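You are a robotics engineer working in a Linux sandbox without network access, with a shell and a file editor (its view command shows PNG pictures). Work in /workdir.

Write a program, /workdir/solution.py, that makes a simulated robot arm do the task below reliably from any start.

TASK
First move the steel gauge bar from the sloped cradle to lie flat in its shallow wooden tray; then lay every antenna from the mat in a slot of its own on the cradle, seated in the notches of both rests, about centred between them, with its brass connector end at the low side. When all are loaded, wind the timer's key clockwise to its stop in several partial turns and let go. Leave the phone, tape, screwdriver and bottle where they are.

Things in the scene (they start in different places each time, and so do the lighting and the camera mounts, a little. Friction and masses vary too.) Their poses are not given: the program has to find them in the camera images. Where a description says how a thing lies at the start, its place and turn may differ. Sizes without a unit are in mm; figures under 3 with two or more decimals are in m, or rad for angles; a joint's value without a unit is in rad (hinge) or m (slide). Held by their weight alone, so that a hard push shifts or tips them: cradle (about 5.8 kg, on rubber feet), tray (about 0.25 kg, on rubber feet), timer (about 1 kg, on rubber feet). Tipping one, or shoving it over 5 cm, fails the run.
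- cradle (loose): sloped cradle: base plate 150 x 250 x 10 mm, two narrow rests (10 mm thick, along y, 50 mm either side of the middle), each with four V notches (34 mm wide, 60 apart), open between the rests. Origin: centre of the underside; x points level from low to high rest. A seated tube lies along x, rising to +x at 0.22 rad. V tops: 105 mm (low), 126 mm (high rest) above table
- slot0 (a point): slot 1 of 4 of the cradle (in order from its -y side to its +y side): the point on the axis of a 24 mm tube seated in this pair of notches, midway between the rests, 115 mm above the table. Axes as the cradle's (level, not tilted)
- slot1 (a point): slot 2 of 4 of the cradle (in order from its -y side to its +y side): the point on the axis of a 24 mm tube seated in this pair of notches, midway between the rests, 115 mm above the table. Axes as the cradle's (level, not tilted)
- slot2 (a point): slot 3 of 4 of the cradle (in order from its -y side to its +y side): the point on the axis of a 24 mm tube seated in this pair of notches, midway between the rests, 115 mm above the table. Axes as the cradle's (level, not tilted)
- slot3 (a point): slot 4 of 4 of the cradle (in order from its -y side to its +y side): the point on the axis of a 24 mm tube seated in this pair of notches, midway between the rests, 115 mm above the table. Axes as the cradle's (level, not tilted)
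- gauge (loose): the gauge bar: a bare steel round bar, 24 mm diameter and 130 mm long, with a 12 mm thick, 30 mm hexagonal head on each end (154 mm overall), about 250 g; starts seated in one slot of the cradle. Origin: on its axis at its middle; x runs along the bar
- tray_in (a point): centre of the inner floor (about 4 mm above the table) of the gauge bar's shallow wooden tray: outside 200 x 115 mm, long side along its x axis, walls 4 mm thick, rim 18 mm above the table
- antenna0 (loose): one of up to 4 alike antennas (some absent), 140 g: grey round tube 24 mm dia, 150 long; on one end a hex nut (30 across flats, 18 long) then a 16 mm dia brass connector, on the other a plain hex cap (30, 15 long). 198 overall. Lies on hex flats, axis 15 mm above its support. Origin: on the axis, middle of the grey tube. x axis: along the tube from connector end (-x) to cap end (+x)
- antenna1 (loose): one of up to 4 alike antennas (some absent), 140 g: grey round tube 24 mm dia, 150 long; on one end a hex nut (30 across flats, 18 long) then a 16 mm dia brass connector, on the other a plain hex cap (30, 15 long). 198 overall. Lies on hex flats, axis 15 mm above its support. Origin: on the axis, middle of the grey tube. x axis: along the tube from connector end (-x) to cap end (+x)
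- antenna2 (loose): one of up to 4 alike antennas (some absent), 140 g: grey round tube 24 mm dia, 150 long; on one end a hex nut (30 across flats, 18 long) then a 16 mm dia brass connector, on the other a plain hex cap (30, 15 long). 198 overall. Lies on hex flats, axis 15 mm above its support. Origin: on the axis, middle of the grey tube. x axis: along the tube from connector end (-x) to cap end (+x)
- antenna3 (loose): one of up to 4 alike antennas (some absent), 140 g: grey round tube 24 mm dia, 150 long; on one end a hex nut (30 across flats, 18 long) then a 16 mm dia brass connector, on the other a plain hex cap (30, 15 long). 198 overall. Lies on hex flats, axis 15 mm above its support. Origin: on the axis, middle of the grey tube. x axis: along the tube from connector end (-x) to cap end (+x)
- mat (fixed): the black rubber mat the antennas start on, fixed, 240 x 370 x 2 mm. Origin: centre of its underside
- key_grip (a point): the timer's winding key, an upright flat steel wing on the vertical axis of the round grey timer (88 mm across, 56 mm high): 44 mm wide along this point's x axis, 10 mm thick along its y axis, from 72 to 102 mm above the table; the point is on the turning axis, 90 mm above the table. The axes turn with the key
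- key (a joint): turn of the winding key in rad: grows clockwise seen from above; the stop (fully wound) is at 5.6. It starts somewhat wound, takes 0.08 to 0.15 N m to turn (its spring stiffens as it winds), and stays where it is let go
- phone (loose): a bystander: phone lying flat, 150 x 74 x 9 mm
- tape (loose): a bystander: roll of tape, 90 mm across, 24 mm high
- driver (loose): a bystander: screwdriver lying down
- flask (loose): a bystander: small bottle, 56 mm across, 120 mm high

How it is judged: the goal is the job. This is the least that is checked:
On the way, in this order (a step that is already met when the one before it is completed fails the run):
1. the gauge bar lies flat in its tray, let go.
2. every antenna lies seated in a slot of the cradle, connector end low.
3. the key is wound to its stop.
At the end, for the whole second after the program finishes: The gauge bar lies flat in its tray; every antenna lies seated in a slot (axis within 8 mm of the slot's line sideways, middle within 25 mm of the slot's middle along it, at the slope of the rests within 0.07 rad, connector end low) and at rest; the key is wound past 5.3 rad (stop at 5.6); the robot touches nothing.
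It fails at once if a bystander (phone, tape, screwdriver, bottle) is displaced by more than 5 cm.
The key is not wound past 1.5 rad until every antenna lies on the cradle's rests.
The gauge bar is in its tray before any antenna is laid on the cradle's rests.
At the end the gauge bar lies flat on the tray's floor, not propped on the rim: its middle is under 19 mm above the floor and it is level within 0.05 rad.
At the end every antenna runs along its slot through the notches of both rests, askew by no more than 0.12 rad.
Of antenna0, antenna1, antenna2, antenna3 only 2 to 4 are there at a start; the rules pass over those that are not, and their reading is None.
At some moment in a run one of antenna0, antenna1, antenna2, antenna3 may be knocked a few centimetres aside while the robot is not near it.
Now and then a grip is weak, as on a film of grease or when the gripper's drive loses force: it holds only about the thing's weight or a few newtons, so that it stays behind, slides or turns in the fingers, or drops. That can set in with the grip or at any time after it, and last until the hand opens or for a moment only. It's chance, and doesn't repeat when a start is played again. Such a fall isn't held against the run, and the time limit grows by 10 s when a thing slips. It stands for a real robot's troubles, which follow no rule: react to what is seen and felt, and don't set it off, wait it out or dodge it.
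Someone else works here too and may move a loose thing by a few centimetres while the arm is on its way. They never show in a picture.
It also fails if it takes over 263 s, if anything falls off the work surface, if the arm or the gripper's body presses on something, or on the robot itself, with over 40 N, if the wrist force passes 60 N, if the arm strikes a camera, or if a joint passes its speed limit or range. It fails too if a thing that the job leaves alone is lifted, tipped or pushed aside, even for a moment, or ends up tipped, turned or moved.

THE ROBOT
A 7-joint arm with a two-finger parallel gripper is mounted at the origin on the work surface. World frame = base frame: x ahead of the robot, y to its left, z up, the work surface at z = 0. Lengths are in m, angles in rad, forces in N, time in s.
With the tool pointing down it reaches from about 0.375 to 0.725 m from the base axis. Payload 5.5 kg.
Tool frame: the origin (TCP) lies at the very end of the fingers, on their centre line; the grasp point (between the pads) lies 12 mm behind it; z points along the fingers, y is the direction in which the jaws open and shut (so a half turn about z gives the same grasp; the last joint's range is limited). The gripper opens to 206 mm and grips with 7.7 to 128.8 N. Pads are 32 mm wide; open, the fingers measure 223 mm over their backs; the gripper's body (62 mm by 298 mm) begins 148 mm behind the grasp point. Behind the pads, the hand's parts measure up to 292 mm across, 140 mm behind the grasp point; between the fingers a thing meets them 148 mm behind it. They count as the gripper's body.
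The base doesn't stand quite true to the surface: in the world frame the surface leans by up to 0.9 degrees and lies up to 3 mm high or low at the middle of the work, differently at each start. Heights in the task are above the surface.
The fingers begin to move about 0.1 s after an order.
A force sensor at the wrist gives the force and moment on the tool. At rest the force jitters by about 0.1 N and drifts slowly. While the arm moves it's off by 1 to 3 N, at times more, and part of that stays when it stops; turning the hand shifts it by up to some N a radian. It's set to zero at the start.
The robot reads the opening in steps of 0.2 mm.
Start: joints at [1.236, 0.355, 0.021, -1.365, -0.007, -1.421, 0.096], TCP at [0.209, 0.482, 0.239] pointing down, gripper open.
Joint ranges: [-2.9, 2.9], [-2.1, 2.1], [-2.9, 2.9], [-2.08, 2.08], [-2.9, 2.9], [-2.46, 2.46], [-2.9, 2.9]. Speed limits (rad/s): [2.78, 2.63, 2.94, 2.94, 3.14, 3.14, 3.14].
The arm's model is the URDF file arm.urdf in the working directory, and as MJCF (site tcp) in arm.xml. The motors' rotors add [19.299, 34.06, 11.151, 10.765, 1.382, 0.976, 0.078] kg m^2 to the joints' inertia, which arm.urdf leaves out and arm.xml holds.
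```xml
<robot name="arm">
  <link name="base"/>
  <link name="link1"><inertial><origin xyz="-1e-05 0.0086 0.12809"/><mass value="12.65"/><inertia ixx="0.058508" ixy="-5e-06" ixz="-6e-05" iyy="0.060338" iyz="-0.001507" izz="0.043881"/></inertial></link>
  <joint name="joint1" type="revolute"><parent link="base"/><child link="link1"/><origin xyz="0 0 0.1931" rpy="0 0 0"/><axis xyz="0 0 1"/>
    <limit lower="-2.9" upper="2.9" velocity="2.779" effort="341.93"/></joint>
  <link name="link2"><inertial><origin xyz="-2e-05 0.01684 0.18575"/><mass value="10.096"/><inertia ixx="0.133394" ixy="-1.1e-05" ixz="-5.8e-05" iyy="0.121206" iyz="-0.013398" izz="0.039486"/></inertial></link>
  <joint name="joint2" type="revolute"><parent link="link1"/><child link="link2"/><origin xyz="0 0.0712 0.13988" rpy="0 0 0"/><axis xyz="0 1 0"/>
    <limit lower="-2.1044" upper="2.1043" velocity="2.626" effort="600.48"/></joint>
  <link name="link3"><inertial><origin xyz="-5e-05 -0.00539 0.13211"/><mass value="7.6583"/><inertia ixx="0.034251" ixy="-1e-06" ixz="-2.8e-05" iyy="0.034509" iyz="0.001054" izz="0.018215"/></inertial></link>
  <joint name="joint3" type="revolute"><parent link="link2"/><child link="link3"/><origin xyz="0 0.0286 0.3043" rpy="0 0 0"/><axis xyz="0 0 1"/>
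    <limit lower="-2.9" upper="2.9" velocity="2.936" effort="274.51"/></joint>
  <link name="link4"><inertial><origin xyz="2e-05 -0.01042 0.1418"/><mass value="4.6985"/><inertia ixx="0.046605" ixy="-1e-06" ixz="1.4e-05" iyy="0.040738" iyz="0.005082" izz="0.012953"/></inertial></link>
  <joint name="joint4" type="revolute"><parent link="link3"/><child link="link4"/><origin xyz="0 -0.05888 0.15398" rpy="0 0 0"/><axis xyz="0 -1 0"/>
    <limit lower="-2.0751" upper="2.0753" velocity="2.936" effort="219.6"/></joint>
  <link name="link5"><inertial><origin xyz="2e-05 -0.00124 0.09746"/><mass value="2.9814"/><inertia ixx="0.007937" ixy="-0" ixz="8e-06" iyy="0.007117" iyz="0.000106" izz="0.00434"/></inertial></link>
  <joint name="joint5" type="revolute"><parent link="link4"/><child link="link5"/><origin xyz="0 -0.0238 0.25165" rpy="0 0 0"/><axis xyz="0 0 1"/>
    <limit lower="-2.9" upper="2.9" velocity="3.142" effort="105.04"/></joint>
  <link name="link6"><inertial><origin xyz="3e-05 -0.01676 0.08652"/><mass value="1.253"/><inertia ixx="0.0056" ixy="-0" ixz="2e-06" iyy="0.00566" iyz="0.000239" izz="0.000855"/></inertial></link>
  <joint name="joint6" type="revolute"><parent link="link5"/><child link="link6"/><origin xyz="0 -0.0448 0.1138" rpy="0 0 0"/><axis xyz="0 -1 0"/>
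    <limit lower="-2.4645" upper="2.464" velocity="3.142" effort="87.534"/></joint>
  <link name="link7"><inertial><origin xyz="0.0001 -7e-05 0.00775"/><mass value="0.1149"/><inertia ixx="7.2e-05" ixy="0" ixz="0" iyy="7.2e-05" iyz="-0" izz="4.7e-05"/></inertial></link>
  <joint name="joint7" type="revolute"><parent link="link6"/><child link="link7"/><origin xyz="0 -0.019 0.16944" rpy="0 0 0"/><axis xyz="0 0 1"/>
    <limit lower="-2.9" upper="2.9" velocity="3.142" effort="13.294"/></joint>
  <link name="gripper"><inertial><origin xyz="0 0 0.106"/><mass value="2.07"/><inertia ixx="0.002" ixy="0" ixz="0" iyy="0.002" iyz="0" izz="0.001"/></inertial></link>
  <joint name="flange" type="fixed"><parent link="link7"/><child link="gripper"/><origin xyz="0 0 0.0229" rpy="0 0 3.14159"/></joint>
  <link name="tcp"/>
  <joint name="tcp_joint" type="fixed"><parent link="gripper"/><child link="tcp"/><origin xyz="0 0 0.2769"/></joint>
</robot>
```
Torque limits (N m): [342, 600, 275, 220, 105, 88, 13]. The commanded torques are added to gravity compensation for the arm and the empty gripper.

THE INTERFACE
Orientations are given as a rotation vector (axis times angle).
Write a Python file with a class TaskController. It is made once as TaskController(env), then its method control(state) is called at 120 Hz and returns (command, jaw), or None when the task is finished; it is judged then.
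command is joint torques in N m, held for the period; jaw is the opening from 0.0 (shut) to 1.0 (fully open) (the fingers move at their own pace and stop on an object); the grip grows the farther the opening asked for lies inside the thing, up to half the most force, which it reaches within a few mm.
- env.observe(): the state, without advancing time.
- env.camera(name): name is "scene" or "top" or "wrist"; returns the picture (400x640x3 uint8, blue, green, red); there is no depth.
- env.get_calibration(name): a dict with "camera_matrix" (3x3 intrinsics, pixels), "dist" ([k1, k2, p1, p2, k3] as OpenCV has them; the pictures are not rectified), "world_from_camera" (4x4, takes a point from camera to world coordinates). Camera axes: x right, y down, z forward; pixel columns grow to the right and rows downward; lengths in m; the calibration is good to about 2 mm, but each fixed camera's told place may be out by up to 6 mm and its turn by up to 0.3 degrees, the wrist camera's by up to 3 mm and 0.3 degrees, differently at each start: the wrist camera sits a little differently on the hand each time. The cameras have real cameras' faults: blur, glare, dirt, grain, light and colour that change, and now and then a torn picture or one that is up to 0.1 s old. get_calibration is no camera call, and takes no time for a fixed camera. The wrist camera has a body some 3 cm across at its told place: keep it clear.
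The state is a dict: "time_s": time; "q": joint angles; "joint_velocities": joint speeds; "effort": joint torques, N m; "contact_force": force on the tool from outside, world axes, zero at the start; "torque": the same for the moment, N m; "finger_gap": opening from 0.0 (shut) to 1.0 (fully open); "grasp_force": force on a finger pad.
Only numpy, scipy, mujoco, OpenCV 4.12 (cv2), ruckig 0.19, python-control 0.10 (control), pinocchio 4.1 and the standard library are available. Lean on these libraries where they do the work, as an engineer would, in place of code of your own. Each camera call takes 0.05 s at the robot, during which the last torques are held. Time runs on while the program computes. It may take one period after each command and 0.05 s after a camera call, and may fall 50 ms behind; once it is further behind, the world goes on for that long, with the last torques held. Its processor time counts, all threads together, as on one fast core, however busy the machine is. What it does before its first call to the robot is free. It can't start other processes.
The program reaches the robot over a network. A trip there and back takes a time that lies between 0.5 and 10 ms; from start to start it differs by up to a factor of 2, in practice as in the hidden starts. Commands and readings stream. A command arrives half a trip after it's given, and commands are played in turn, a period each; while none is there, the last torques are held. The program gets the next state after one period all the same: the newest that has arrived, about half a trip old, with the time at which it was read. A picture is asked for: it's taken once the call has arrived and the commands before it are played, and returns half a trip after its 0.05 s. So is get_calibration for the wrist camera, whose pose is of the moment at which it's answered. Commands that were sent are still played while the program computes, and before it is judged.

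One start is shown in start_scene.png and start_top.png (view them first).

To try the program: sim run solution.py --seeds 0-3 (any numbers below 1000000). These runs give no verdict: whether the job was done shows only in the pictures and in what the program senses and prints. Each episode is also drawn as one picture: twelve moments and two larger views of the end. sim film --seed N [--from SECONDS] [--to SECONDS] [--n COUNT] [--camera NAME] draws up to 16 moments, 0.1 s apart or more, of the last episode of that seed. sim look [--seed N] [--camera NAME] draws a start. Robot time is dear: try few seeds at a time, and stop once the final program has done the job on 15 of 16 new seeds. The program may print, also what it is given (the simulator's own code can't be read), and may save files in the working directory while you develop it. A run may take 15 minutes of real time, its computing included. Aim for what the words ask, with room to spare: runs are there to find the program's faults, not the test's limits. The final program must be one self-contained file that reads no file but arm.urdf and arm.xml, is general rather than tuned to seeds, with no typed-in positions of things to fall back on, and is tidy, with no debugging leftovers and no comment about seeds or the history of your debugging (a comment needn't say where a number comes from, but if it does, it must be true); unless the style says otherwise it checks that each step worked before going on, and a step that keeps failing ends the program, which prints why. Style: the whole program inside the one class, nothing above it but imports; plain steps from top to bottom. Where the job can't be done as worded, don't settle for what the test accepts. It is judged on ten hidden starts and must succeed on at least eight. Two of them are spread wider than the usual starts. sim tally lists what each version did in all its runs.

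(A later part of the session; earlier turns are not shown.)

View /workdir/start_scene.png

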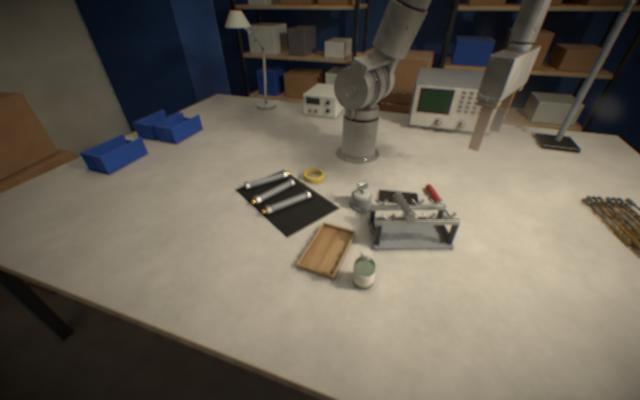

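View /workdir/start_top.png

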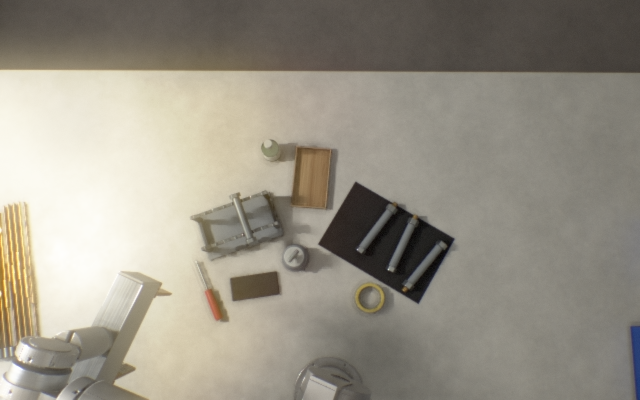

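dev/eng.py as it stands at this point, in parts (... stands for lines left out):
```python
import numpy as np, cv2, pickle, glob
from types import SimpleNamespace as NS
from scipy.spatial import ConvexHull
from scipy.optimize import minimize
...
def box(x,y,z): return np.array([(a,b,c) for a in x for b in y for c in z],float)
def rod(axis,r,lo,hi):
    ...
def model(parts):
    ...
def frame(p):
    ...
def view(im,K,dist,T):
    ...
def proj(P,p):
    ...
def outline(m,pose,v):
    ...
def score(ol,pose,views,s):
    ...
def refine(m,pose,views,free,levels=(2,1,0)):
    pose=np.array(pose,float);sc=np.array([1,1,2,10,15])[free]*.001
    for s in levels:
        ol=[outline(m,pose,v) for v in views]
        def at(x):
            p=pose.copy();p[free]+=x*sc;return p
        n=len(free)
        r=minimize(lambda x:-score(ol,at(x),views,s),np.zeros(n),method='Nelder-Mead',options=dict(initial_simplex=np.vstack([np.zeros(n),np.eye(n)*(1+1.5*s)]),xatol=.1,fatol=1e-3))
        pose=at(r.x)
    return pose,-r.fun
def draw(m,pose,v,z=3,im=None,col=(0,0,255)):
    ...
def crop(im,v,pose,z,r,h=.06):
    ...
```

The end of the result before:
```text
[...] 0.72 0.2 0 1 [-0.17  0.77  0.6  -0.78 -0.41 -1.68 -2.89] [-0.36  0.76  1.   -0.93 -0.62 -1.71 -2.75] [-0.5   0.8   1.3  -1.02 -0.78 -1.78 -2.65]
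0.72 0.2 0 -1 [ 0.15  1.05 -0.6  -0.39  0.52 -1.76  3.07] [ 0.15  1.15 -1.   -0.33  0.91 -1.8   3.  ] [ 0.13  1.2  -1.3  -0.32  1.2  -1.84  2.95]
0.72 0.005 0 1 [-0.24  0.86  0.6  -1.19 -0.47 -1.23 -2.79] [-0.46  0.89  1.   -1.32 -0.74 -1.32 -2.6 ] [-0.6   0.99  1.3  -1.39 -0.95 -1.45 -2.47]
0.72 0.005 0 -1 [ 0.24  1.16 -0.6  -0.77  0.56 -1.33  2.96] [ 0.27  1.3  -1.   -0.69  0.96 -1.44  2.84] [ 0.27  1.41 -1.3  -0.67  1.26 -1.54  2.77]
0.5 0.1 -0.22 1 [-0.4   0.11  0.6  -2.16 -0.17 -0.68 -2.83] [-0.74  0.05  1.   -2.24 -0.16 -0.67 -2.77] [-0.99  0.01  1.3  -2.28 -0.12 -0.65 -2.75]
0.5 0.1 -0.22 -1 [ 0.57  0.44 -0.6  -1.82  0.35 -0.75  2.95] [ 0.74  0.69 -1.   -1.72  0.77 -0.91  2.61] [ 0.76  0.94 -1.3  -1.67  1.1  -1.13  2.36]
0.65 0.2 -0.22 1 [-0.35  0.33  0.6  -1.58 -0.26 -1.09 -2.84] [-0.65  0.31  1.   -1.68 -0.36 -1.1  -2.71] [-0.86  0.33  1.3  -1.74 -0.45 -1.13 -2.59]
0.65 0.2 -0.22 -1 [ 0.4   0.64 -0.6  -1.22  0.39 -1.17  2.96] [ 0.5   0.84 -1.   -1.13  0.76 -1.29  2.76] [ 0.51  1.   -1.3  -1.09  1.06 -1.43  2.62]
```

```bash
cd /workdir; cat > solution.py <<'E'
from itertools import product
from types import SimpleNamespace

import cv2
import mujoco
import numpy as np
import ruckig
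from scipy.interpolate import CubicSpline
from scipy.optimize import minimize
from scipy.spatial import ConvexHull


class TaskController:
    """Puts the gauge bar in its tray, loads the antennas on the cradle and winds the timer.

    The steps are generators that yield once per control period. Things are found by fitting
    the edges of 3-D models to the pictures. A pose is (x, y, z, yaw, pitch), pitch being the
    rise of its x axis. The hand's pose has x along the pads and z up the fingers; an arm
    pose adds the angle of joint 3, which swivels the elbow.
    """

    PERIOD = 1 / 120
    BANDWIDTH = np.array([24, 24, 24, 24, 30, 30, 34.0])    # rad/s
    FRICTION = np.array([15, 28, 9, 9, 4.2, 4.2, 0.45])     # N m, fed forward
    TORQUE_LIMIT = np.array([342, 600, 275, 220, 105, 88, 13.0])
    JOINT_SPEED = np.array([1.2, 1.2, 1.4, 1.4, 1.6, 1.6, 2.0])
    JOINT_ACCEL = np.array([2.5, 2.5, 3.0, 3.0, 5.0, 5.0, 6.0])

    FULL_GAP = 0.206
    TRAVEL_HEIGHT = 0.19    # of the fingertips; a held bar then clears everything
    GRIP_DEPTH = 0.011      # of a bar's axis behind the fingertips
    SLOPE = 0.22
    SLOTS = (0.09, 0.03, -0.03, -0.09)
    TRIES = 5

    # ------------------------------------------------------------------ the job

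    def job(self):
        yield from self.find_everything()
        yield from self.stow_gauge()
        yield from self.load_antennas()
        yield from self.wind_key()
        yield from self.stow_gauge()
        yield from self.load_antennas()
        self.say("done")

    def find_everything(self):
        """Places the big things roughly from the fixed cameras, then closely from the wrist."""
        yield from self.calibrate_wrist()
        views = [(yield from self.look("top")), (yield from self.look("scene"))]
        for thing in (self.mat, self.tray, self.cradle, self.timer):
            self.find_on_table(thing, views)
        self.gap = 0.05
        views = yield from self.survey(self.cradle.pose)
        backwards = self.cradle.pose + (0, 0, 0, np.pi, 0)
        self.cradle.pose = max((self.find(self.cradle, pose, views, 0.03)
                                for pose in (self.cradle.pose, backwards)), key=lambda f: f[1])[0]
        self.update(self.cradle, views)
        self.table = self.cradle.pose[2]
        self.whereabouts = self.cradle.pose

    def stow_gauge(self):
        for _ in range(self.TRIES):
            bar = (yield from self.search(self.gauge, [self.whereabouts, self.tray.pose]))[0]
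            if self.in_tray(bar):
                self.gauge.pose = bar
                self.say("the gauge bar lies in its tray")
                return
            self.gauge.pose = None
            yield from self.transfer(self.gauge, [bar], self.tray, (0, 0, 0.020, 0, 0))
        raise RuntimeError("the gauge bar could not be laid in its tray")

    def load_antennas(self):
        failures = 0
        if self.count:
            yield from self.check_cradle()
        while failures < self.TRIES:
            if len(self.seated) + len(self.waiting) < self.count:
                loose = yield from self.search(self.antenna, [self.whereabouts, self.cradle.pose])
                self.waiting = [bar for bar in self.waiting
                                if not any(self.overlap(bar, other) for other in loose)] + loose
                loose = [bar for bar in loose if not self.on_mat(bar)] or loose
            else:
                views = yield from self.survey(self.mat.pose)
                loose = self.waiting = self.find_bars(self.antenna, views, self.mat.pose, False)
                self.count = max(self.count, len(self.seated) + len(loose), 2)
                self.say(f"{len(self.seated)} of {self.count} antennas are seated")
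                if len(self.seated) >= self.count:
                    return
                if not loose:
                    continue
            before = len(self.seated)
            slot = next((y for y in self.SLOTS if y not in self.seated), None)
            if slot is None:
                return
            seat = (0, slot, 0.115, 0, self.SLOPE)
            if (yield from self.transfer(self.antenna, loose, self.cradle, seat)):
                yield from self.check_cradle()
            failures = 0 if len(self.seated) > before else failures + 1
        raise RuntimeError("an antenna could not be seated on the cradle")

    def wind_key(self):
        """Winds in strokes until two grips in a row have met the stop."""
        views = yield from self.survey(self.timer.pose)
        self.update(self.timer, views)
        wound, stops = 0.0, 0
        for _ in range(4 + self.TRIES):
            turned, stopped = yield from self.stroke(1.9)
            wound += turned
            stops = stops + 1 if stopped and turned < 0.3 else int(stopped)
            self.say(f"the key has turned {wound:.2f} rad" + (", to its stop" if stopped else ""))
            if stops == 2:
                yield from self.rise()
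                return
        raise RuntimeError("the key could not be wound to its stop")

    # ------------------------------------------------------------------ handling

    def transfer(self, kind, bars, holder, seat):
        """Moves one of the bars to the seat, a pose on the holder. False if it was not lifted."""
        hold = yield from self.pick(kind, bars, self.compose(holder.pose, seat))
        if hold is None:
            return False
        self.holding = True
        if (yield from self.rise()):
            yield from self.place(kind, hold, holder, seat)
        if not self.gripping():
            self.say(f"the {kind.name} slipped out of the hand")
        self.holding = False
        self.whereabouts = self.pose[:5]
        yield from self.set_gap(0.044)
        yield from self.rise()
        return True

    def pick(self, kind, bars, goal):
        """Grips the bar that is easiest to reach; returns how it lies in the hand, or None."""
        bar = max(bars, key=lambda bar: self.choose_grip(bar)[0])
        for _ in range(self.TRIES):
            _, offset, self.gap = self.choose_grip(bar)
            hold, (hover, grasp) = self.choose_hand(kind, bar, offset, goal)
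            yield from self.travel(hover)
            view = yield from self.look()
            seen, score = self.find(kind, bar, [view], 0.05, turn=0.6)
            self.waiting = [seen if other is bar else other for other in self.waiting]
            if score < kind.least:
                self.say(f"the {kind.name} is no longer where it was seen")
                return None
            bar, moved = seen, self.apart(seen, bar)
            if moved < 0.006:
                break
            self.say(f"the {kind.name} has moved")
        else:
            return None
        grasp = self.near(self.hand_for(bar, hold))
        yield from self.move(self.backed(grasp, 0.03))
        if not (yield from self.move(grasp, speed=0.035, force=12)):
            short = np.linalg.norm(self.pose[:3] - grasp[:3])
            yield from self.move(self.backed(self.pose, 0.002), force=np.inf)
            if short > 0.006:
                self.say(f"the fingers met something beside the {kind.name}")
                yield from self.move(self.backed(grasp, 0.05))
                return None
            hold.depth -= short + 0.002
        yield from self.set_gap(0.0)
        if not 0.021 < self.opening() < 0.027:
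            self.say(f"the fingers did not close on the {kind.name}")
            yield from self.set_gap(0.044)
            return None
        self.waiting = [other for other in self.waiting if other is not bar]
        return hold

    def choose_grip(self, bar):
        """The merit, place along the bar and opening that keep the fingers clearest."""
        others = [(thing, thing.pose) for thing in (self.cradle, self.tray, self.timer, self.gauge)]
        others += [(self.antenna, pose) for pose in self.waiting + list(self.seated.values())]
        others = [(thing, pose) for thing, pose in others if pose is not None and pose is not bar
                  and np.linalg.norm(pose[:2] - bar[:2]) < 0.25]
        grips = list(product((0, -0.015, 0.015, -0.03, 0.03, -0.045, 0.045),
                             (0.05, 0.042, 0.035, 0.029)))
        fingers = np.array([list(product(offset + np.linspace(-0.016, 0.016, 5),
                                         np.outer((-1, 1), (gap / 2, gap / 2 + 0.009)).ravel(),
                                         (-0.005, 0.005, 0.02, 0.04, 0.06, 0.08, 0.1)))
                            for offset, gap in grips])
        room = np.array([min(0.009, gap / 2 - 0.012) for _, gap in grips])
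        for thing, pose in others:
            points = self.apply(np.linalg.inv(self.frame(pose)) @ self.frame(bar), fingers)
            for planes in thing.solids:
                room = np.minimum(room, (points @ planes[:, :3].T + planes[:, 3]).max(2).min(1))
        return max((space - 0.06 * abs(offset) + 0.001 * gap, offset, gap)
                   for space, (offset, gap) in zip(room, grips))

    def choose_hand(self, kind, bar, offset, goal):
        """Of the two ways to grip a bar, the one that suits both pick and place best."""
        choices = []
        for way in (1, -1):
            pitch = way * (bar[4] - np.clip(bar[4], -0.45, 0.45))
            hold = SimpleNamespace(way=way, pitch=pitch, along=-way * offset * np.cos(pitch),
                                   depth=self.GRIP_DEPTH - way * offset * np.sin(pitch))
            grasp = self.hand_for(bar, hold)
            cost, poses = self.plan(self.backed(grasp, 0.055), grasp)
            cost += min(self.plan(self.hand_for(end, hold))[0] for end in self.ends(kind, goal))
            choices.append((cost, hold, poses))
        cost, hold, poses = min(choices, key=lambda choice: choice[0])
        if cost == np.inf:
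            raise RuntimeError(f"the {kind.name} or its place is out of reach")
        return hold, poses

    def ends(self, kind, goal):
        """The gauge bar may lie either way round, an antenna only one way."""
        return [goal, goal + (0, 0, 0, np.pi, 0)] if kind is self.gauge else [goal]

    def place(self, kind, hold, holder, seat):
        """Carries the held bar over its seat and lowers it until it rests there."""
        for _ in range(self.TRIES):
            hands = [self.hand_for(end, hold)
                     for end in self.ends(kind, self.compose(holder.pose, seat))]
            cost, poses = min((self.plan(self.raised(hand, 0.07), hand) for hand in hands),
                              key=lambda plan: plan[0])
            if cost == np.inf:
                raise RuntimeError(f"the {holder.name} is out of reach")
            if not (yield from self.travel(poses[0])):
                return
            view = yield from self.look()
            slipped = self.check_hold(kind, hold, view)
            self.hide(view, kind, self.bar_for(self.pose, hold))
            moved = self.update(holder, [view])
            if slipped or moved > 0.008:
                self.say(f"the {kind.name} has shifted in the hand" if slipped
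                         else f"the {holder.name} is not quite where it was")
                continue
            hand = min((self.near(self.hand_for(end, hold))
                        for end in self.ends(kind, self.compose(holder.pose, seat))),
                       key=lambda hand: abs(hand[3] - self.pose[3]))
            if (yield from self.move(self.raised(hand, 0.022), force=10)):
                yield from self.move(self.raised(hand, -0.01), speed=0.02, force=6)
            if not self.gripping() or self.pose[2] - hand[2] < 0.01:
                return
            self.say(f"the {kind.name} touched down too early")
            yield from self.move(self.raised(hand, 0.07))
        raise RuntimeError(f"the {kind.name} could not be set down on the {holder.name}")

    def check_hold(self, kind, hold, view):
        """Corrects the hold if the bar has slid or turned in the fingers; True if it has."""
        def fit(grid):
            holds = [SimpleNamespace(way=hold.way, along=a, depth=d, pitch=p) for a, d, p in grid]
            scores = []
            for pitch in np.unique([h.pitch for h in holds]):
                some = [h for h in holds if h.pitch == pitch]
                poses = np.array([self.bar_for(self.pose, h) for h in some])
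                scores += zip(self.scan(kind, [view], poses[:, :3], [poses[0, 3:]], 1)[0], some)
            return max(scores, key=lambda score: score[0])

        same, _ = fit([(hold.along + a, hold.depth, hold.pitch) for a in (-0.002, 0, 0.002)])
        best, seen = fit([(a, self.GRIP_DEPTH + a * np.tan(p), p) for a, p in
                          product(np.arange(-0.06, 0.061, 0.002), np.arange(-0.9, 0.91, 0.05))])
        if best < 1.2 * same:
            return False
        vars(hold).update(vars(seen))
        return True

    def stroke(self, angle):
        """Grips the key, turns it clockwise and lets go. Returns the turn and if it stopped."""
        self.gap = 0.034
        for _ in range(self.TRIES):
            middle = self.timer.pose[3] - angle / 2 - np.arctan2(*self.timer.pose[1::-1])
            grasp = self.timer.pose + (0, 0, 0.078, -np.pi * np.round(middle / np.pi), 0)
            cost, poses = self.plan(self.raised(grasp, 0.045), grasp, grasp - (0, 0, 0, angle, 0))
            if cost == np.inf:
                raise RuntimeError("the timer is out of reach")
            yield from self.travel(poses[0])
            before = self.timer.pose
            if self.update(self.timer, [(yield from self.look())]) < 0.006:
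                break
        grasp = poses[1] + np.append(self.timer.pose - before, 0)
        yield from self.move(self.raised(grasp, 0.03))
        turned, stopped = 0.0, False
        if (yield from self.move(grasp, speed=0.04, force=10)):
            yield from self.set_gap(0.0)
            if 0.007 < self.opening() < 0.013:
                turned, stopped = yield from self.turn_key(angle)
            yield from self.set_gap(0.034)
        yield from self.move(self.raised(self.pose, 0.045))
        self.timer.pose[3] -= turned
        return turned, stopped

    def turn_key(self, angle):
        """Turns the gripped key until the angle is done, the stop is felt or the grip gives."""
        start, gripped = self.pose[3], self.opening()
        zero = self.moment[2]

        def at_stop():
            return self.moment[2] - zero > 0.24

        def giving():
            return self.opening() > gripped + 0.002

        done = yield from self.move(self.pose - (0, 0, 0, angle, 0, 0), turn_speed=0.6,
                                    until=lambda: at_stop() or giving())
        stopped = not done and at_stop() and not giving()
        turned = start - self.pose[3]
        yield from self.move(self.pose + (0, 0, 0, 0.01, 0, 0))
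        return turned, stopped

    def hand_for(self, bar, hold):
        hand = np.array([*bar[:3], bar[3] + np.pi * (hold.way < 0), hold.way * bar[4] - hold.pitch])
        hand[:3] = self.apply(self.frame(hand), (-hold.along, 0, -hold.depth))
        return hand

    def bar_for(self, hand, hold):
        return np.array([*self.apply(self.frame(hand), (hold.along, 0, hold.depth)),
                         hand[3] + np.pi * (hold.way < 0), hold.way * (hand[4] + hold.pitch)])

    # ------------------------------------------------------------------ where things are

    def calibrate_wrist(self):
        """Corrects the wrist camera's told place by where it sees the fingers."""
        yield from self.rest()
        told = self.env.get_calibration("wrist")["world_from_camera"]
        self.mount = np.linalg.inv(self.hand_frame(self.state["q"])) @ told
        self.shift = np.zeros(3)
        view = yield from self.look(hide_hand=False)
        half = self.opening() * 500 + 1
        pads = self.model("pads", [self.box((-15, 15), (side * half, side * (half + 6)), (0, 66))
                                   for side in (-1, 1)])
        view = self.view(view.picture, view.lens, self.mount)
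        seen, _ = self.refine(pads, np.zeros(5), [view], [0, 1, 2])
        self.mount[:2, 3] -= np.clip(seen[:2], -0.005, 0.005)

    def find_on_table(self, thing, views):
        """Searches all the surface in reach in the top view; both views judge the best places."""
        spots = self.grid((0.55, 0, 0), 0.55, 0.008)
        spots = spots[abs(np.hypot(*spots[:, :2].T) - 0.57) < 0.27]
        spots = spots[spots[:, 0] > 0.2]
        yaws = [0] if thing is self.timer else np.arange(-np.pi / 2, np.pi / 2, 0.1)
        turns = [(yaw, 0) for yaw in yaws]
        guesses = self.peaks(self.scan(thing, views[:1], spots, turns, 1), spots, turns, 5)
        if thing is self.cradle:
            guesses += [pose + (0, 0, 0, np.pi, 0) for pose in guesses]
        fits = []
        for guess in guesses:
            pose, top = self.refine(thing, guess, views[:1], [0, 1, 3], (1, 0))
            again, side = self.refine(thing, pose, views[1:], [0, 1])
            fits.append((top + side - 5 * max(0, self.apart(pose, again) - 0.02), pose))
        thing.pose = max(fits, key=lambda fit: fit[0])[1]

    def survey(self, spot):
        """Two wrist pictures of a spot, from either side of it."""
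        bearing = np.arctan2(spot[1], spot[0])
        radius = np.clip(np.hypot(spot[0], spot[1]) - 0.07, 0.38, 0.66)
        side = np.sign(np.arctan2(self.pose[1], self.pose[0]) - bearing) or 1
        views = []
        for across in (0.07 * side, -0.07 * side):
            pose = self.compose((0, 0, 0, bearing, 0), (radius, across - 0.02, 0.2, 0, 0))
            yield from self.travel(self.plan(pose)[1][0])
            views.append((yield from self.look()))
        return views

    def update(self, thing, views):
        """Finds the cradle, tray or timer again, near where it was. Returns how far it moved."""
        pose, score = self.find(thing, thing.pose, views, 0.06)
        if score < thing.least:
            raise RuntimeError(f"the {thing.name} is not to be seen")
        if thing is self.timer:
            turns = [(pose[3] + yaw, 0) for yaw in np.arange(-np.pi / 2, np.pi / 2, 0.04)]
            pose[3] = turns[self.scan(self.key, views, pose[None, :3], turns, 0).argmax()][0]
            pose, _ = self.refine(self.key, pose, views, [3], (0,))
        moved, thing.pose = self.apart(pose, thing.pose, 0.03 if thing is self.timer else 0.1), pose
        return moved

    def check_cradle(self):
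        """Notes which slots hold an antenna that is seated, centred and the right way round."""
        views = yield from self.survey(self.cradle.pose)
        self.update(self.cradle, views)
        self.seated = {}
        for slot in self.SLOTS:
            seat = self.compose(self.cradle.pose, (0, slot, 0.115, 0, self.SLOPE))
            spots = self.apply(self.frame(seat), np.outer(np.arange(-0.03, 0.031, 0.003), (1, 0, 0)))
            guess = self.peaks(self.scan(self.antenna, views, spots, [seat[3:]], 1),
                               spots, [seat[3:]], 1)[0]
            bar, score = self.fit_bar(self.antenna, guess, views, (1, 0))
            if score > self.antenna.least and self.slot_of(bar) == slot:
                self.seated[slot] = bar

    def slot_of(self, bar):
        x, y, z, yaw, pitch = self.relative(self.cradle.pose, bar)
        slot = min(self.SLOTS, key=lambda slot: abs(slot - y))
        seated = (abs(x) < 0.018 and abs(y - slot) < 0.004 and abs(yaw) < 0.05
                  and abs(z - 0.115 - x * self.SLOPE) < 0.007 and abs(pitch - self.SLOPE) < 0.07)
        return slot if seated else None

    def in_tray(self, bar):
        tips = self.apply(self.frame(self.relative(self.tray.pose, bar)),
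                          [(-0.077, 0, 0), (0.077, 0, 0)])
        return (abs(tips[:, :2]) < (0.097, 0.043)).all() and (tips[:, 2] < 0.028).all()

    def on_mat(self, bar):
        return (abs(self.relative(self.mat.pose, bar)[:3]) < (0.12, 0.185, 0.035)).all()

    def search(self, kind, likely):
        """Looks round for loose bars of a kind, in the likely places first."""
        visited = []
        for spot in likely + [self.cradle.pose, self.tray.pose, self.mat.pose, self.timer.pose]:
            if any(np.linalg.norm(spot[:2] - other[:2]) < 0.05 for other in visited):
                continue
            visited.append(spot)
            views = yield from self.survey(spot)
            for thing in (self.cradle, self.tray):
                if np.linalg.norm(thing.pose[:2] - spot[:2]) < 0.15:
                    self.update(thing, views)
            bars = self.find_bars(kind, views, spot, True)
            if bars:
                return bars
        raise RuntimeError(f"the {kind.name} is not to be seen")

    def find_bars(self, kind, views, spot, any_height):
        """The loose bars of a kind around a spot, the plainest first."""
        turns = [(yaw, 0) for yaw in np.arange(0, np.pi, 0.06)]
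        guesses = []
        for height in (0.017, 0.115) if any_height else (0.017,):
            spots = self.grid((*spot[:2], self.table + height), 0.2, 0.005)
            guesses += self.peaks(self.scan(kind, views[-1:], spots, turns, 2), spots, turns, 8)
        if any_height:
            guesses = [self.guess_height(kind, guess, views) for guess in guesses]
        rival = self.gauge if kind is self.antenna else self.antenna
        taken = list(self.seated.values())
        bars = []
        for bar, score in sorted((self.fit_bar(kind, guess, views) for guess in guesses),
                                 key=lambda fit: -fit[1]):
            if score > kind.least and not any(self.overlap(bar, other) for other in taken):
                taken.append(bar)
                if self.fit_bar(rival, bar, views)[1] < score:
                    bars.append(bar)
        return bars

    def guess_height(self, kind, guess, views):
        """Slides and tilts a bar seen in the last view along its rays until both views agree."""
        eye = views[-1].camera[:3, 3]
        ray = (guess[:3] - eye) / (guess[2] - eye[2])
        heights = self.table + np.arange(0.015, 0.15, 0.006)
        spots = eye + np.outer(heights - eye[2], ray)
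        axis = self.frame(guess)[:3, 0]
        spots = np.concatenate([spots + along * axis for along in np.arange(-0.024, 0.025, 0.008)])
        lines = [axis + rise * ray for rise in np.tan(np.arange(-0.8, 0.81, 0.1))]
        turns = [(np.arctan2(y, x), np.arctan2(z, np.hypot(x, y))) for x, y, z in lines]
        return self.peaks(self.scan(kind, views, spots, turns, 2), spots, turns, 1)[0]

    def fit_bar(self, kind, guess, views, blurs=(2, 1, 0)):
        """Fits a bar's whole pose; an antenna is tried both ways round."""
        fits = []
        ways = [guess, guess * (1, 1, 1, 1, -1) + (0, 0, 0, np.pi, 0)]
        for pose in ways if kind is self.antenna else ways[:1]:
            spots = self.apply(self.frame(pose), np.outer(np.arange(-0.036, 0.037, 0.003), (1, 0, 0)))
            pose = self.peaks(self.scan(kind, views, spots, [pose[3:]], 1), spots, [pose[3:]], 1)[0]
            fits.append(self.refine(kind, pose, views, [0, 1, 2, 3, 4], blurs))
        return max(fits, key=lambda fit: fit[1] + self.brassiness(fit[0], views))

    def brassiness(self, bar, views):
        """How much yellower an antenna at this pose is at its connector than along its tube."""
        points = self.apply(self.frame(bar), np.outer((-0.104, -0.101, -0.098, -0.06, 0, 0.06),
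                                                      (1, 0, 0)))
        found = []
        for view in views:
            pixels = self.project(view.matrix, points)
            blue, _, red = self.sample(view.picture, pixels).T + 10.0
            yellow = (red - blue) / (red + blue)
            if self.sample(view.clear, pixels[:3]).all():
                found.append(yellow[:3].mean() - np.median(yellow[3:]))
        return np.clip(max(found, default=0.1), 0, 0.25)

    def overlap(self, bar, other):
        x, y, z, yaw, _ = self.relative(other, bar)
        return abs(x) < 0.16 and abs(y) < 0.02 and abs(np.sin(yaw)) < 0.3

    # ------------------------------------------------------------------ fitting models to pictures

    def look(self, name="wrist", hide_hand=True):
        """The median of three pictures, which outvotes a torn one, taken with the arm at rest."""
        yield from self.rest()
        pictures = [self.env.camera(name) for _ in range(3)]
        yield
        picture = np.maximum(np.minimum(*pictures[:2]),
                             np.minimum(np.maximum(*pictures[:2]), pictures[2]))
        told = self.calibration[name]
        picture = cv2.undistort(picture, told["camera_matrix"], told["dist"])
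        if name != "wrist":
            return self.view(picture, told["camera_matrix"], told["world_from_camera"])
        hand = self.hand_frame(self.state["q"])
        view = self.view(picture, told["camera_matrix"], hand @ self.mount)
        if hide_hand:
            half = self.opening() * 500
            parts = [self.box((-31, 31), (-149, 149), (160, 161)),
                     self.box((-200, 31), (-400, 400), (160, 161))]
            for side in (-1, 1):
                parts.append(np.vstack([self.box((-17, 17), (side * half, side * (half + 9)), (0, 1)),
                                        self.box((-23, 23), (side * half, side * (half + 16)), (140, 141))]))
                parts.append(self.box((-28, 28), (side * half, side * (half + 55)), (135, 160)))
            self.blank(view, [self.apply(hand, part) for part in parts])
        return view

    def view(self, picture, lens, camera):
        """A picture with its edges as (cos, sin) of twice their angle, at three blurs."""
        shade = np.log(cv2.GaussianBlur(picture.astype(np.float32), (0, 0), 0.8) + 20)
        dx = cv2.Sobel(shade, -1, 1, 0, scale=1 / 8)
        dy = cv2.Sobel(shade, -1, 0, 1, scale=1 / 8)
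        mean = np.full((1, 3), 1 / 3)
        cos, sin = cv2.transform(dy * dy - dx * dx, mean), cv2.transform(-2 * dx * dy, mean)
        strength = np.sqrt(cv2.magnitude(cos, sin)) + 1e-6
        edges = np.dstack([cos, sin]) / (strength * (strength + 0.06))[..., None]
        view = SimpleNamespace(picture=picture, lens=lens, camera=camera, edges=[edges],
                               matrix=lens @ np.linalg.inv(camera)[:3],
                               clear=np.zeros(picture.shape[:2], np.uint8))
        view.clear[6:-6, 6:-6] = 1
        self.blank(view, [])
        return view

    def hide(self, view, thing, pose):
        self.blank(view, [self.apply(self.frame(pose), part) for part in thing.parts])

    def blank(self, view, parts):
        """Takes what the convex parts cover out of a view."""
        for part in parts:
            hull = cv2.convexHull(self.project(view.matrix, part).round().astype(np.int32))
            cv2.fillConvexPoly(view.clear, hull, 0)
            cv2.polylines(view.clear, [hull], True, 0, 7)
        edges = view.edges[0] * view.clear[..., None]
        view.edges = [edges] + [cv2.GaussianBlur(edges, (0, 0), blur) for blur in (1, 2)]

    def outline(self, thing, pose, view):
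        """Points on the model's edges that a view can see, and their weighted directions."""
        frame = self.frame(pose)
        rays = (np.linalg.inv(frame) @ view.camera[:, 3])[:3] - thing.points
        one, two = ((rays * normals).sum(1) > 0 for normals in thing.faces)
        weights = thing.lengths * np.where(one != two, 1, 0.5 * (one & two & thing.sharp))
        keep = np.flatnonzero(weights)
        for planes in thing.solids:
            rate = planes[:, :3] @ rays[keep].T + 1e-12
            cross = -(planes[:, :3] @ thing.points[keep].T + planes[:, 3:] + 3e-4) / rate
            keep = keep[np.where(rate < 0, cross, 0).max(0).clip(0)
                        > np.where(rate > 0, cross, 1).min(0)]
        points, matrix = thing.points[keep], view.matrix @ frame
        step = self.project(matrix, points + 0.001 * thing.tangents[keep]) - self.project(matrix, points)
        angle = 2 * np.arctan2(step[:, 1], step[:, 0])
        weights = weights[keep] * np.hypot(*step.T)
        weights /= weights.sum()
        return points, np.column_stack([np.cos(angle), np.sin(angle)]) * weights[:, None]

    def scan(self, thing, views, spots, turns, blur):
        """How well the edges match for each turn (rows) at each spot (columns)."""
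        scores = np.zeros((len(turns), len(spots)), np.float32)
        middle = spots.mean(0)
        for (row, turn), view in product(enumerate(turns), views):
            pose = (*middle, *turn)
            points, directions = self.outline(thing, pose, view)
            skip = 1 + len(points) // (60 if len(spots) > 3000 else 250)
            points, directions = points[::skip], directions[::skip].astype(np.float32) * skip
            own = self.apply(view.matrix @ self.frame(pose), points).astype(np.float32).T
            shift = ((spots - middle) @ view.matrix[:, :3].T).astype(np.float32)
            u, v, w = (shift[:, [i]] + own[i] for i in range(3))
            found = cv2.remap(view.edges[blur], u / w, v / w,
                              cv2.INTER_NEAREST if len(spots) > 3000 else cv2.INTER_LINEAR)
            scores[row] += found.reshape(len(spots), -1) @ directions.ravel()
        return scores / len(views)

    @staticmethod
    def peaks(scores, spots, turns, count, spacing=0.025):
        """The poses of the highest scores that are some way apart."""
        rows, best = scores.argmax(0), scores.max(0)
        poses = []
        while len(poses) < count and best.max() > -1:
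            i = best.argmax()
            poses.append(np.array([*spots[i], *turns[rows[i]]]))
            offsets = (spots - spots[i]) @ TaskController.frame(poses[-1])[:3, :2]
            best[np.hypot(offsets[:, 0] / 2, offsets[:, 1]) < spacing] = -1
        return poses

    def refine(self, thing, pose, views, free, blurs=(2, 1, 0)):
        """Climbs to the best match in the free coordinates; returns the pose and its score."""
        steps = np.diag((0.001, 0.001, 0.002, 0.01, 0.015))[free]
        for blur in blurs:
            outlines = [self.outline(thing, pose, view) for view in views]

            def mismatch(change):
                frame = self.frame(pose + change @ steps)
                return -sum(np.vdot(self.sample(view.edges[blur], self.project(view.matrix @ frame, points)),
                                    directions) for view, (points, directions) in zip(views, outlines))

            simplex = np.eye(len(free) + 1, len(free), -1) * (1 + 1.5 * blur)
            result = minimize(mismatch, simplex[0], method="Nelder-Mead", options=dict(
                initial_simplex=simplex, xatol=0.1 + 0.3 * blur, fatol=0.01, maxfev=200))
            pose = pose + result.x @ steps
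        shown = sum(np.hypot(*directions.T) @ self.sample(
            view.clear, self.project(view.matrix @ self.frame(pose), points))
            for view, (points, directions) in zip(views, outlines))
        return pose, -result.fun / max(shown, 0.55 * len(views))

    def find(self, thing, pose, views, radius, turn=0.4):
        """The best fit near a pose. The height is fitted only if there are two views."""
        spots = self.grid(pose[:3], radius, 0.004)
        yaws = [0] if thing is self.timer else np.linspace(-turn, turn, 2 * round(turn / 0.05) + 1)
        turns = [(pose[3] + yaw, pose[4]) for yaw in yaws]
        guesses = self.peaks(self.scan(thing, views[-1:], spots, turns, 2), spots, turns, 3, 0.006)
        free = [0, 1] + [2] * (len(views) > 1) + [3] * (thing is not self.timer)
        fits = [self.refine(thing, guess, views, free) for guess in guesses]
        fits.append(self.refine(thing, pose, views, free, (1, 0)))
        return max(fits, key=lambda fit: fit[1] - 0.6 * self.apart(fit[0], pose))

    @staticmethod
    def project(matrix, points):
        pixels = points @ matrix[:, :3].T + matrix[:, 3]
        return pixels[:, :2] / pixels[:, 2:]

    @staticmethod
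    def sample(image, pixels):
        return cv2.remap(image, pixels.astype(np.float32)[None], None, cv2.INTER_LINEAR)[0]

    # ------------------------------------------------------------------ models (sizes in mm)

    def build_models(self):
        box, rod = self.box, self.rod
        self.mat = self.model("mat", [box((-120, 120), (-185, 185), (0, 2))])
        self.gauge = self.model("gauge bar", [
            rod(0, 12, -65, 65), rod(0, 16.5, -77, -65), rod(0, 16.5, 65, 77)], 0.25)
        self.antenna = self.model("antenna", [
            rod(0, 12, -75, 75), rod(0, 16.5, -93, -75), rod(0, 8, -108, -93),
            rod(0, 16.5, 75, 90)], 0.25)
        self.timer = self.model("timer", [
            rod(2, 43.5, 0, 11), rod(2, 36.5, 11, 56), rod(2, 31, 56, 57)], 0.2)
        self.key = self.model("key", [box((-21, 21), (-4.5, 4.5), (73, 101))])
        self.tray = self.model("tray", [
            box((-100, 100), (-57.5, 57.5), (0, 4)),
            *(box((-100, 100), (side * 53.5, side * 57.5), (4, 18)) for side in (-1, 1)),
            *(box((side * 96, side * 100), (-53.5, 53.5), (4, 18)) for side in (-1, 1))], 0.15)
        parts = [box((-74, 74), (-124, 124), (1, 11))]
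        sloped = self.frame((0, 0, 0.115, 0, self.SLOPE))
        for x in (-50, 50):
            beam_x, _, beam_z = 1000 * self.apply(sloped, (x / 1000, 0, -0.026))
            across = (beam_x - 5, beam_x + 5)
            parts.append(box(across, (-124, 124), (beam_z - 4, beam_z + 4)))
            for side in (-1, 1):
                parts.append(box(across, (side * 107, side * 121), (0.011 * 1000, beam_z - 4)))
                for slot in self.SLOTS:
                    flank = [(x + dx, 1000 * slot + side * dy, dz) for dx in (-5, 5)
                             for dy, dz in ((0, -17), (16, -1), (17.5, -2.5), (1.5, -18.5))]
                    parts.append(self.apply(sloped, np.array(flank) / 1000))
        parts += [box((-39, 50), (side * 109, side * 121), (11, 22)) for side in (-1, 1)]
        self.cradle = self.model("cradle", parts, 0.15)

    @staticmethod
    def box(xs, ys, zs):
        return np.array(list(product(xs, ys, zs))) / 1000

    @staticmethod
    def rod(axis, radius, start, end):
        corners = [(along, radius * np.cos(angle), radius * np.sin(angle))
                   for along in (start, end) for angle in np.arange(24) * np.pi / 12]
        return np.roll(corners, axis, 1) / 1000

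    @staticmethod
    def model(name, parts, least=0.0):
        """A thing made of convex parts, its edges sampled; least is the score that shows it."""
        rows, solids = [], []
        for corners in parts:
            hull = ConvexHull(corners)
            normals = hull.equations[:, :3]
            solids.append(np.unique(hull.equations.round(6), axis=0))
            for face, k in product(range(len(normals)), range(3)):
                other = hull.neighbors[face, k]
                if other > face and normals[face] @ normals[other] < 0.999:
                    a, b = corners[np.delete(hull.simplices[face], k)]
                    length = np.linalg.norm(b - a)
                    count = max(1, round(length / 0.005))
                    rows += [[*(a + (b - a) * (i + 0.5) / count), *((b - a) / length),
                              *normals[face], *normals[other], length / count] for i in range(count)]
        points, tangents, one, two, lengths = np.split(np.array(rows), (3, 6, 9, 12), axis=1)
        return SimpleNamespace(name=name, parts=parts, solids=solids, least=least, pose=None,
                               points=points, tangents=tangents, lengths=lengths[:, 0],
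                               faces=(one, two), sharp=(one * two).sum(1) < 0.8)

    # ------------------------------------------------------------------ poses

    @staticmethod
    def frame(pose):
        x, y, z, yaw, pitch = pose[:5]
        cy, sy, cp, sp = np.cos(yaw), np.sin(yaw), np.cos(pitch), np.sin(pitch)
        return np.array([[cy * cp, -sy, -cy * sp, x], [sy * cp, cy, -sy * sp, y],
                         [sp, 0, cp, z], [0, 0, 0, 1]])

    @staticmethod
    def apply(frame, points):
        return np.asarray(points) @ frame[:3, :3].T + frame[:3, 3]

    @staticmethod
    def wrap(angle):
        return (angle + np.pi) % (2 * np.pi) - np.pi

    def compose(self, base, local):
        """The world pose of a pose given on a level base."""
        return np.array([*self.apply(self.frame(base), local[:3]), base[3] + local[3], local[4]])

    def relative(self, base, pose):
        return np.array([*self.apply(np.linalg.inv(self.frame(base)), pose[:3]),
                         self.wrap(pose[3] - base[3]), pose[4]])

    def apart(self, pose, other, lever=0.1):
        return np.linalg.norm(pose[:2] - other[:2]) + lever * abs(self.wrap(pose[3] - other[3]))

    @staticmethod
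    def raised(pose, height):
        return np.array([*pose[:2], pose[2] + height, *pose[3:]])

    def backed(self, hand, distance):
        return np.array([*self.apply(self.frame(hand), (0, 0, distance)), *hand[3:]])

    @staticmethod
    def grid(centre, radius, step):
        offsets = np.arange(-round(radius / step), round(radius / step) + 1) * step
        x, y = np.meshgrid(offsets, offsets)
        return np.column_stack([x.ravel(), y.ravel(), np.zeros(x.size)]) + centre

    # ------------------------------------------------------------------ arm and gripper

    def hand_frame(self, q):
        self.data.qpos[:] = q
        mujoco.mj_kinematics(self.arm, self.data)
        frame = np.eye(4)
        frame[:3, :3] = self.data.site_xmat[0].reshape(3, 3) * (1, -1, -1)
        frame[:3, 3] = self.data.site_xpos[0]
        return frame

    def solve(self, pose, q=None):
        """The joint angles of an arm pose, or None if there are none within the joints' ranges."""
        if q is None:
            bearing, swivel = np.arctan2(pose[1], pose[0]), pose[5]
            q = (bearing - swivel / 2, 0.6, 0, -1.4, -swivel / 2, -1.2, bearing - pose[3])
        q, goal = np.array(q), self.frame(pose)
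        q[2] = pose[5]
        jacobian, free = np.zeros((6, 7)), [0, 1, 3, 4, 5, 6]
        for _ in range(20):
            frame = self.hand_frame(q)
            error = np.append(goal[:3, 3] - frame[:3, 3],
                              cv2.Rodrigues(goal[:3, :3] @ frame[:3, :3].T)[0])
            if abs(error).max() < 1e-6:
                return q if q[3] < -0.15 and (abs(q) < self.arm.jnt_range[:, 1] - 0.04).all() else None
            mujoco.mj_comPos(self.arm, self.data)
            mujoco.mj_jacSite(self.arm, self.data, jacobian[:3], jacobian[3:], 0)
            step = np.linalg.solve(jacobian[:, free], error)
            q[free] += step / max(1, 2 * abs(step).max())
        return None

    def plan(self, *hands):
        """The cost and arm poses of the swivel and wrist winding that suit some hand poses best."""
        over = self.raised(hands[0], max(0, self.TRAVEL_HEIGHT - hands[0][2]))
        twist = over[3] - np.arctan2(over[1], over[0])
        best = np.inf, None
        for swivel, laps in product((0, -0.4, -0.8, -1.2, 0.5, 1.0), (-1, 0, 1)):
            winding = self.wrap(twist) + 2 * np.pi * laps
            if abs(winding) > 3.7 or abs(swivel) >= best[0]:
                continue
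            poses = [np.append(hand[:5] + np.array((0, 0, 0, winding - twist, 0)), swivel)
                     for hand in (over, *hands)]
            joints = [self.solve(pose) for pose in poses]
            if all(q is not None for q in joints):
                margin = (self.arm.jnt_range[:, 1] - np.abs(joints)).min()
                cost = abs(swivel) + 0.2 * abs(winding) + 10 * max(0, 0.2 - margin)
                if cost < best[0]:
                    best = cost, poses[1:]
        return best

    def near(self, hand):
        """The arm pose for a hand pose, with the present swivel and wrist winding."""
        return np.array([*hand[:3], self.pose[3] + self.wrap(hand[3] - self.pose[3]), hand[4],
                         self.pose[5]])

    def rise(self):
        """Goes straight up to the travel height. False if a held bar was lost on the way."""
        return (yield from self.move(self.raised(self.pose, max(0, self.TRAVEL_HEIGHT - self.pose[2]))))

    def travel(self, goal):
        """Goes to an arm pose over the top of everything. False if a held bar was lost."""
        route = [goal]
        if np.linalg.norm(goal[:2] - self.pose[:2]) > 0.015 or (
                self.holding and abs(goal[3:5] - self.pose[3:5]).max() > 0.2):
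            route = [self.raised(pose, max(0, self.TRAVEL_HEIGHT - pose[2]))
                     for pose in (self.pose, goal)] + route
        for pose in route:
            if not (yield from self.move(pose)):
                if self.holding and not self.gripping():
                    return False
                raise RuntimeError("the hand ran into something")
        return True

    def move(self, goal, speed=0.45, turn_speed=2.0, force=30, until=lambda: False):
        """Moves the hand in a straight line (or round the base). False if it stopped early:
        on a change of force, on losing a held bar, or because until() said so."""
        start, change = self.pose, goal - self.pose
        if abs(change).max() < 1e-5:
            return True

        def pose_at(share):
            pose = start + share * change
            pose[:2] *= max(1, min(np.hypot(*start[:2]), np.hypot(*goal[:2])) / np.hypot(*pose[:2]))
            return pose

        shares, joints = np.linspace(0, 1, 17), [self.q]
        for share in shares[1:]:
            joints.append(self.solve(pose_at(share), joints[-1]))
            if joints[-1] is None:
                raise RuntimeError("a move leaves the arm's reach")
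        path = CubicSpline(shares, joints)
        rates = abs(path(shares, 1)).max(0) + 1e-9
        length = np.linalg.norm(change[:3]) + 1e-9
        limits, profile = ruckig.InputParameter(1), ruckig.Trajectory(1)
        accel = min(*(self.JOINT_ACCEL / rates), 1.0 / length, 200)
        limits.current_position, limits.target_position = [0.0], [1.0]
        limits.max_velocity = [min(*(self.JOINT_SPEED / rates), speed / length,
                                   turn_speed / (abs(change[3]) + 1e-9), 20)]
        limits.max_acceleration, limits.max_jerk = [accel], [8 * accel]
        ruckig.Ruckig(1).calculate(limits, profile)

        yield from self.wait(0.05)
        zero, finished = self.force.copy(), True
        for time in np.arange(0, profile.duration, self.PERIOD) + self.PERIOD:
            (share,), (rate,), (gain,) = profile.at_time(min(time, profile.duration))
            self.pose, self.q = pose_at(share), path(share)
            self.velocity = path(share, 1) * rate
            self.acceleration = path(share, 2) * rate ** 2 + path(share, 1) * gain
            yield
            if (np.linalg.norm(self.force - zero) > force or until()
                    or self.holding and not self.gripping()):
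                finished = False
                break
        while not finished and rate > 0:
            rate = max(0.0, rate - 2 * accel * self.PERIOD)
            share = min(1.0, share + rate * self.PERIOD)
            self.pose, self.q, self.velocity = pose_at(share), path(share), path(share, 1) * rate
            self.acceleration = -2 * accel * path(share, 1)
            yield
        self.velocity, self.acceleration = np.zeros(7), np.zeros(7)
        yield
        return finished

    def wait(self, seconds):
        for _ in range(round(seconds / self.PERIOD)):
            yield

    def rest(self):
        """Settles, then leaves the arm to its joints' friction while the program looks and thinks."""
        yield from self.wait(0.15)
        self.resting = True
        yield from self.wait(0.1)
        self.resting = False

    def set_gap(self, gap):
        """Opens or shuts the fingers and waits until they stand still."""
        self.gap = gap
        yield from self.wait(0.25)
        for _ in range(15):
            before = self.opening()
            yield from self.wait(0.1)
            if abs(self.opening() - before) < 0.0003:
                break

    def opening(self):
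        return self.state["finger_gap"] * self.FULL_GAP

    def gripping(self):
        return self.opening() > 0.015

    def servo(self):
        """Computed torque with an integrator and the joints' friction fed forward."""
        if self.resting or self.idle:
            self.integral[:] = 0
            return np.zeros(7)
        error, gain = self.q - self.state["q"], self.BANDWIDTH
        self.integral = np.clip(self.integral + 0.15 * gain ** 3 * error * self.PERIOD,
                                -0.02 * gain ** 2, 0.02 * gain ** 2)
        self.data.qpos[:], self.data.qvel[:] = self.state["q"], self.velocity
        self.data.qacc[:] = (self.acceleration + gain ** 2 * error + self.integral
                             + 1.5 * gain * (self.velocity - self.state["joint_velocities"]))
        mujoco.mj_inverse(self.arm, self.data)
        torque = self.data.qfrc_inverse + self.FRICTION * np.tanh(self.velocity / 0.005)
        return np.clip(torque, -self.TORQUE_LIMIT, self.TORQUE_LIMIT)

    # ------------------------------------------------------------------ the interface

    def __init__(self, env):
        cv2.setNumThreads(1)
        self.env = env
        self.arm = mujoco.MjModel.from_xml_path("arm.xml")
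        self.arm.opt.gravity[:] = 0
        self.arm.opt.disableflags |= mujoco.mjtDisableBit.mjDSBL_CONSTRAINT
        self.data = mujoco.MjData(self.arm)
        self.build_models()
        self.calibration = {name: env.get_calibration(name) for name in ("top", "scene", "wrist")}
        self.state = env.observe()

        self.q = np.array(self.state["q"])
        hand = self.hand_frame(self.q)
        self.pose = np.array([*hand[:3, 3], np.arctan2(hand[1, 0], hand[0, 0]), 0, self.q[2]])
        self.q = self.solve(self.pose, self.q)
        self.velocity, self.acceleration, self.integral = np.zeros((3, 7))
        self.force, self.moment = np.zeros((2, 3))
        self.gap = self.FULL_GAP
        self.holding = self.resting = self.idle = False

        self.mount = None        # the wrist camera's frame on the hand
        self.table = 0.0         # height of the surface
        self.whereabouts = None  # where a bar was last known to be
        self.count = 0           # antennas in all
        self.waiting = []        # poses of the loose antennas
        self.seated = {}         # poses of the seated antennas, by slot
        self.steps = self.job()

    def control(self, state):
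        self.state = state
        self.force += 0.5 * (state["contact_force"] - self.force)
        self.moment += 0.5 * (state["torque"] - self.moment)
        try:
            next(self.steps)
        except StopIteration:
            return None
        except RuntimeError as reason:
            self.say(f"stopped: {reason}")
            return None
        return self.servo(), self.gap / self.FULL_GAP

    def say(self, text):
        print(f"{self.state['time_s']:6.1f} s  {text}")
E
python - <<'E'
s=open('/workdir/solution.py').read()
s=s.replace('''        yield from self.rest()
        pictures = [self.env.camera(name) for _ in range(3)]
        yield
''','''        yield from self.rest()
        pictures = [self.env.camera(name) for _ in range(3)]
''').replace("self.resting or self.idle","self.resting").replace(" = self.idle =", " =").replace("        self.shift = np.zeros(3)\n","").replace("0.011 * 1000","11")
open('/workdir/solution.py','w').write(s)
E
cat > dev/wrap.py <<'E'


import pickle as _pk, time as _t, zlib as _z
np.set_printoptions(precision=4,suppress=True,linewidth=170)
_Base=TaskController
class TaskController(_Base):
    def __init__(s,env):
        s.log=[];s.rec=[];s.ev=[];s.nv=0;s.depth=0
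        super().__init__(env)
        s.tag='%08x'%_z.crc32(s.calibration['top']['world_from_camera'].tobytes());print('tag',s.tag)
    def dbg(s,*a): s.ev.append(f"{s.state['time_s']:6.1f} "+' '.join(str(x) for x in a))
    def say(s,t): super().say(t); s.dbg('SAY',t)
    def look(s,*a,**k):
        v=yield from super().look(*a,**k)
        v.id=len(s.rec);s.rec.append(dict(t=s.state['time_s'],picture=v.picture,lens=v.lens,camera=v.camera,clear=v.clear.copy(),pose=s.pose.copy(),fits=[],know=dict(table=s.table,seated=dict(s.seated),**{n:None if getattr(s,n).pose is None else getattr(s,n).pose.copy() for n in('cradle','tray','mat','timer','gauge')})));return v
    def note(s,what,thing,pose,score,views):
        s.dbg(what,thing.name,pose,round(float(score),3),[v.id for v in views])
        for v in views: s.rec[v.id]['fits'].append((thing.name,np.array(pose)))
    def find(s,thing,pose,views,*a,**k):
        r=super().find(thing,pose,views,*a,**k);s.note('find',thing,*r,views);return r
    def fit_bar(s,kind,guess,views,*a,**k):
        r=super().fit_bar(kind,guess,views,*a,**k)
        if r[1]>.2: s.dbg('   bar',kind.name,r[0],round(r[1],3),round(s.brassiness(r[0],views),2))
        return r
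    def find_bars(s,kind,views,*a):
        r=super().find_bars(kind,views,*a)
        for b in r: s.note('bars',kind,b,0,views)
        return r
    def find_on_table(s,thing,views):
        super().find_on_table(thing,views);s.note('table',thing,thing.pose,0,views)
    def calibrate_wrist(s):
        yield from super().calibrate_wrist()
        s.dbg('mount',s.mount[:3,3])
    def check_cradle(s):
        yield from super().check_cradle()
        for y,b in s.seated.items(): s.dbg('seated',s.relative(s.cradle.pose,b))
    def check_hold(s,kind,hold,view):
        r=super().check_hold(kind,hold,view);s.note('hold %s %s'%(r,vars(hold)),kind,s.bar_for(s.pose,hold),0,[view]);return r
    def move(s,goal,*a,**k):
        r=yield from super().move(goal,*a,**k)
        if not r: s.dbg('move stopped',s.pose,'goal',goal[:5],'F',s.force,'M',s.moment)
        return r
    def control(s,st):
        try: r=super().control(st)
        except Exception:
            import traceback;traceback.print_exc();r=None
        if r is None or st['time_s']>258:
            _pk.dump((np.array(s.log),s.rec,s.ev),open(f'data/run_{s.tag}.pkl','wb'));open(f'data/run_{s.tag}.txt','w').write('\n'.join(s.ev)+'\n');return None
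        s.log.append(np.r_[st['time_s'],s.q,st['q'],r[0],st['contact_force'],st['torque'],s.opening(),st['grasp_force'],s.pose,s.gap])
        return r
E
cat > dev/go.sh <<'E'
cd /workdir; cat solution.py dev/wrap.py $2 > dev_run.py; sim run dev_run.py --seeds $1
E
time sh dev/go.sh 1; cat data/run_*.txt
```

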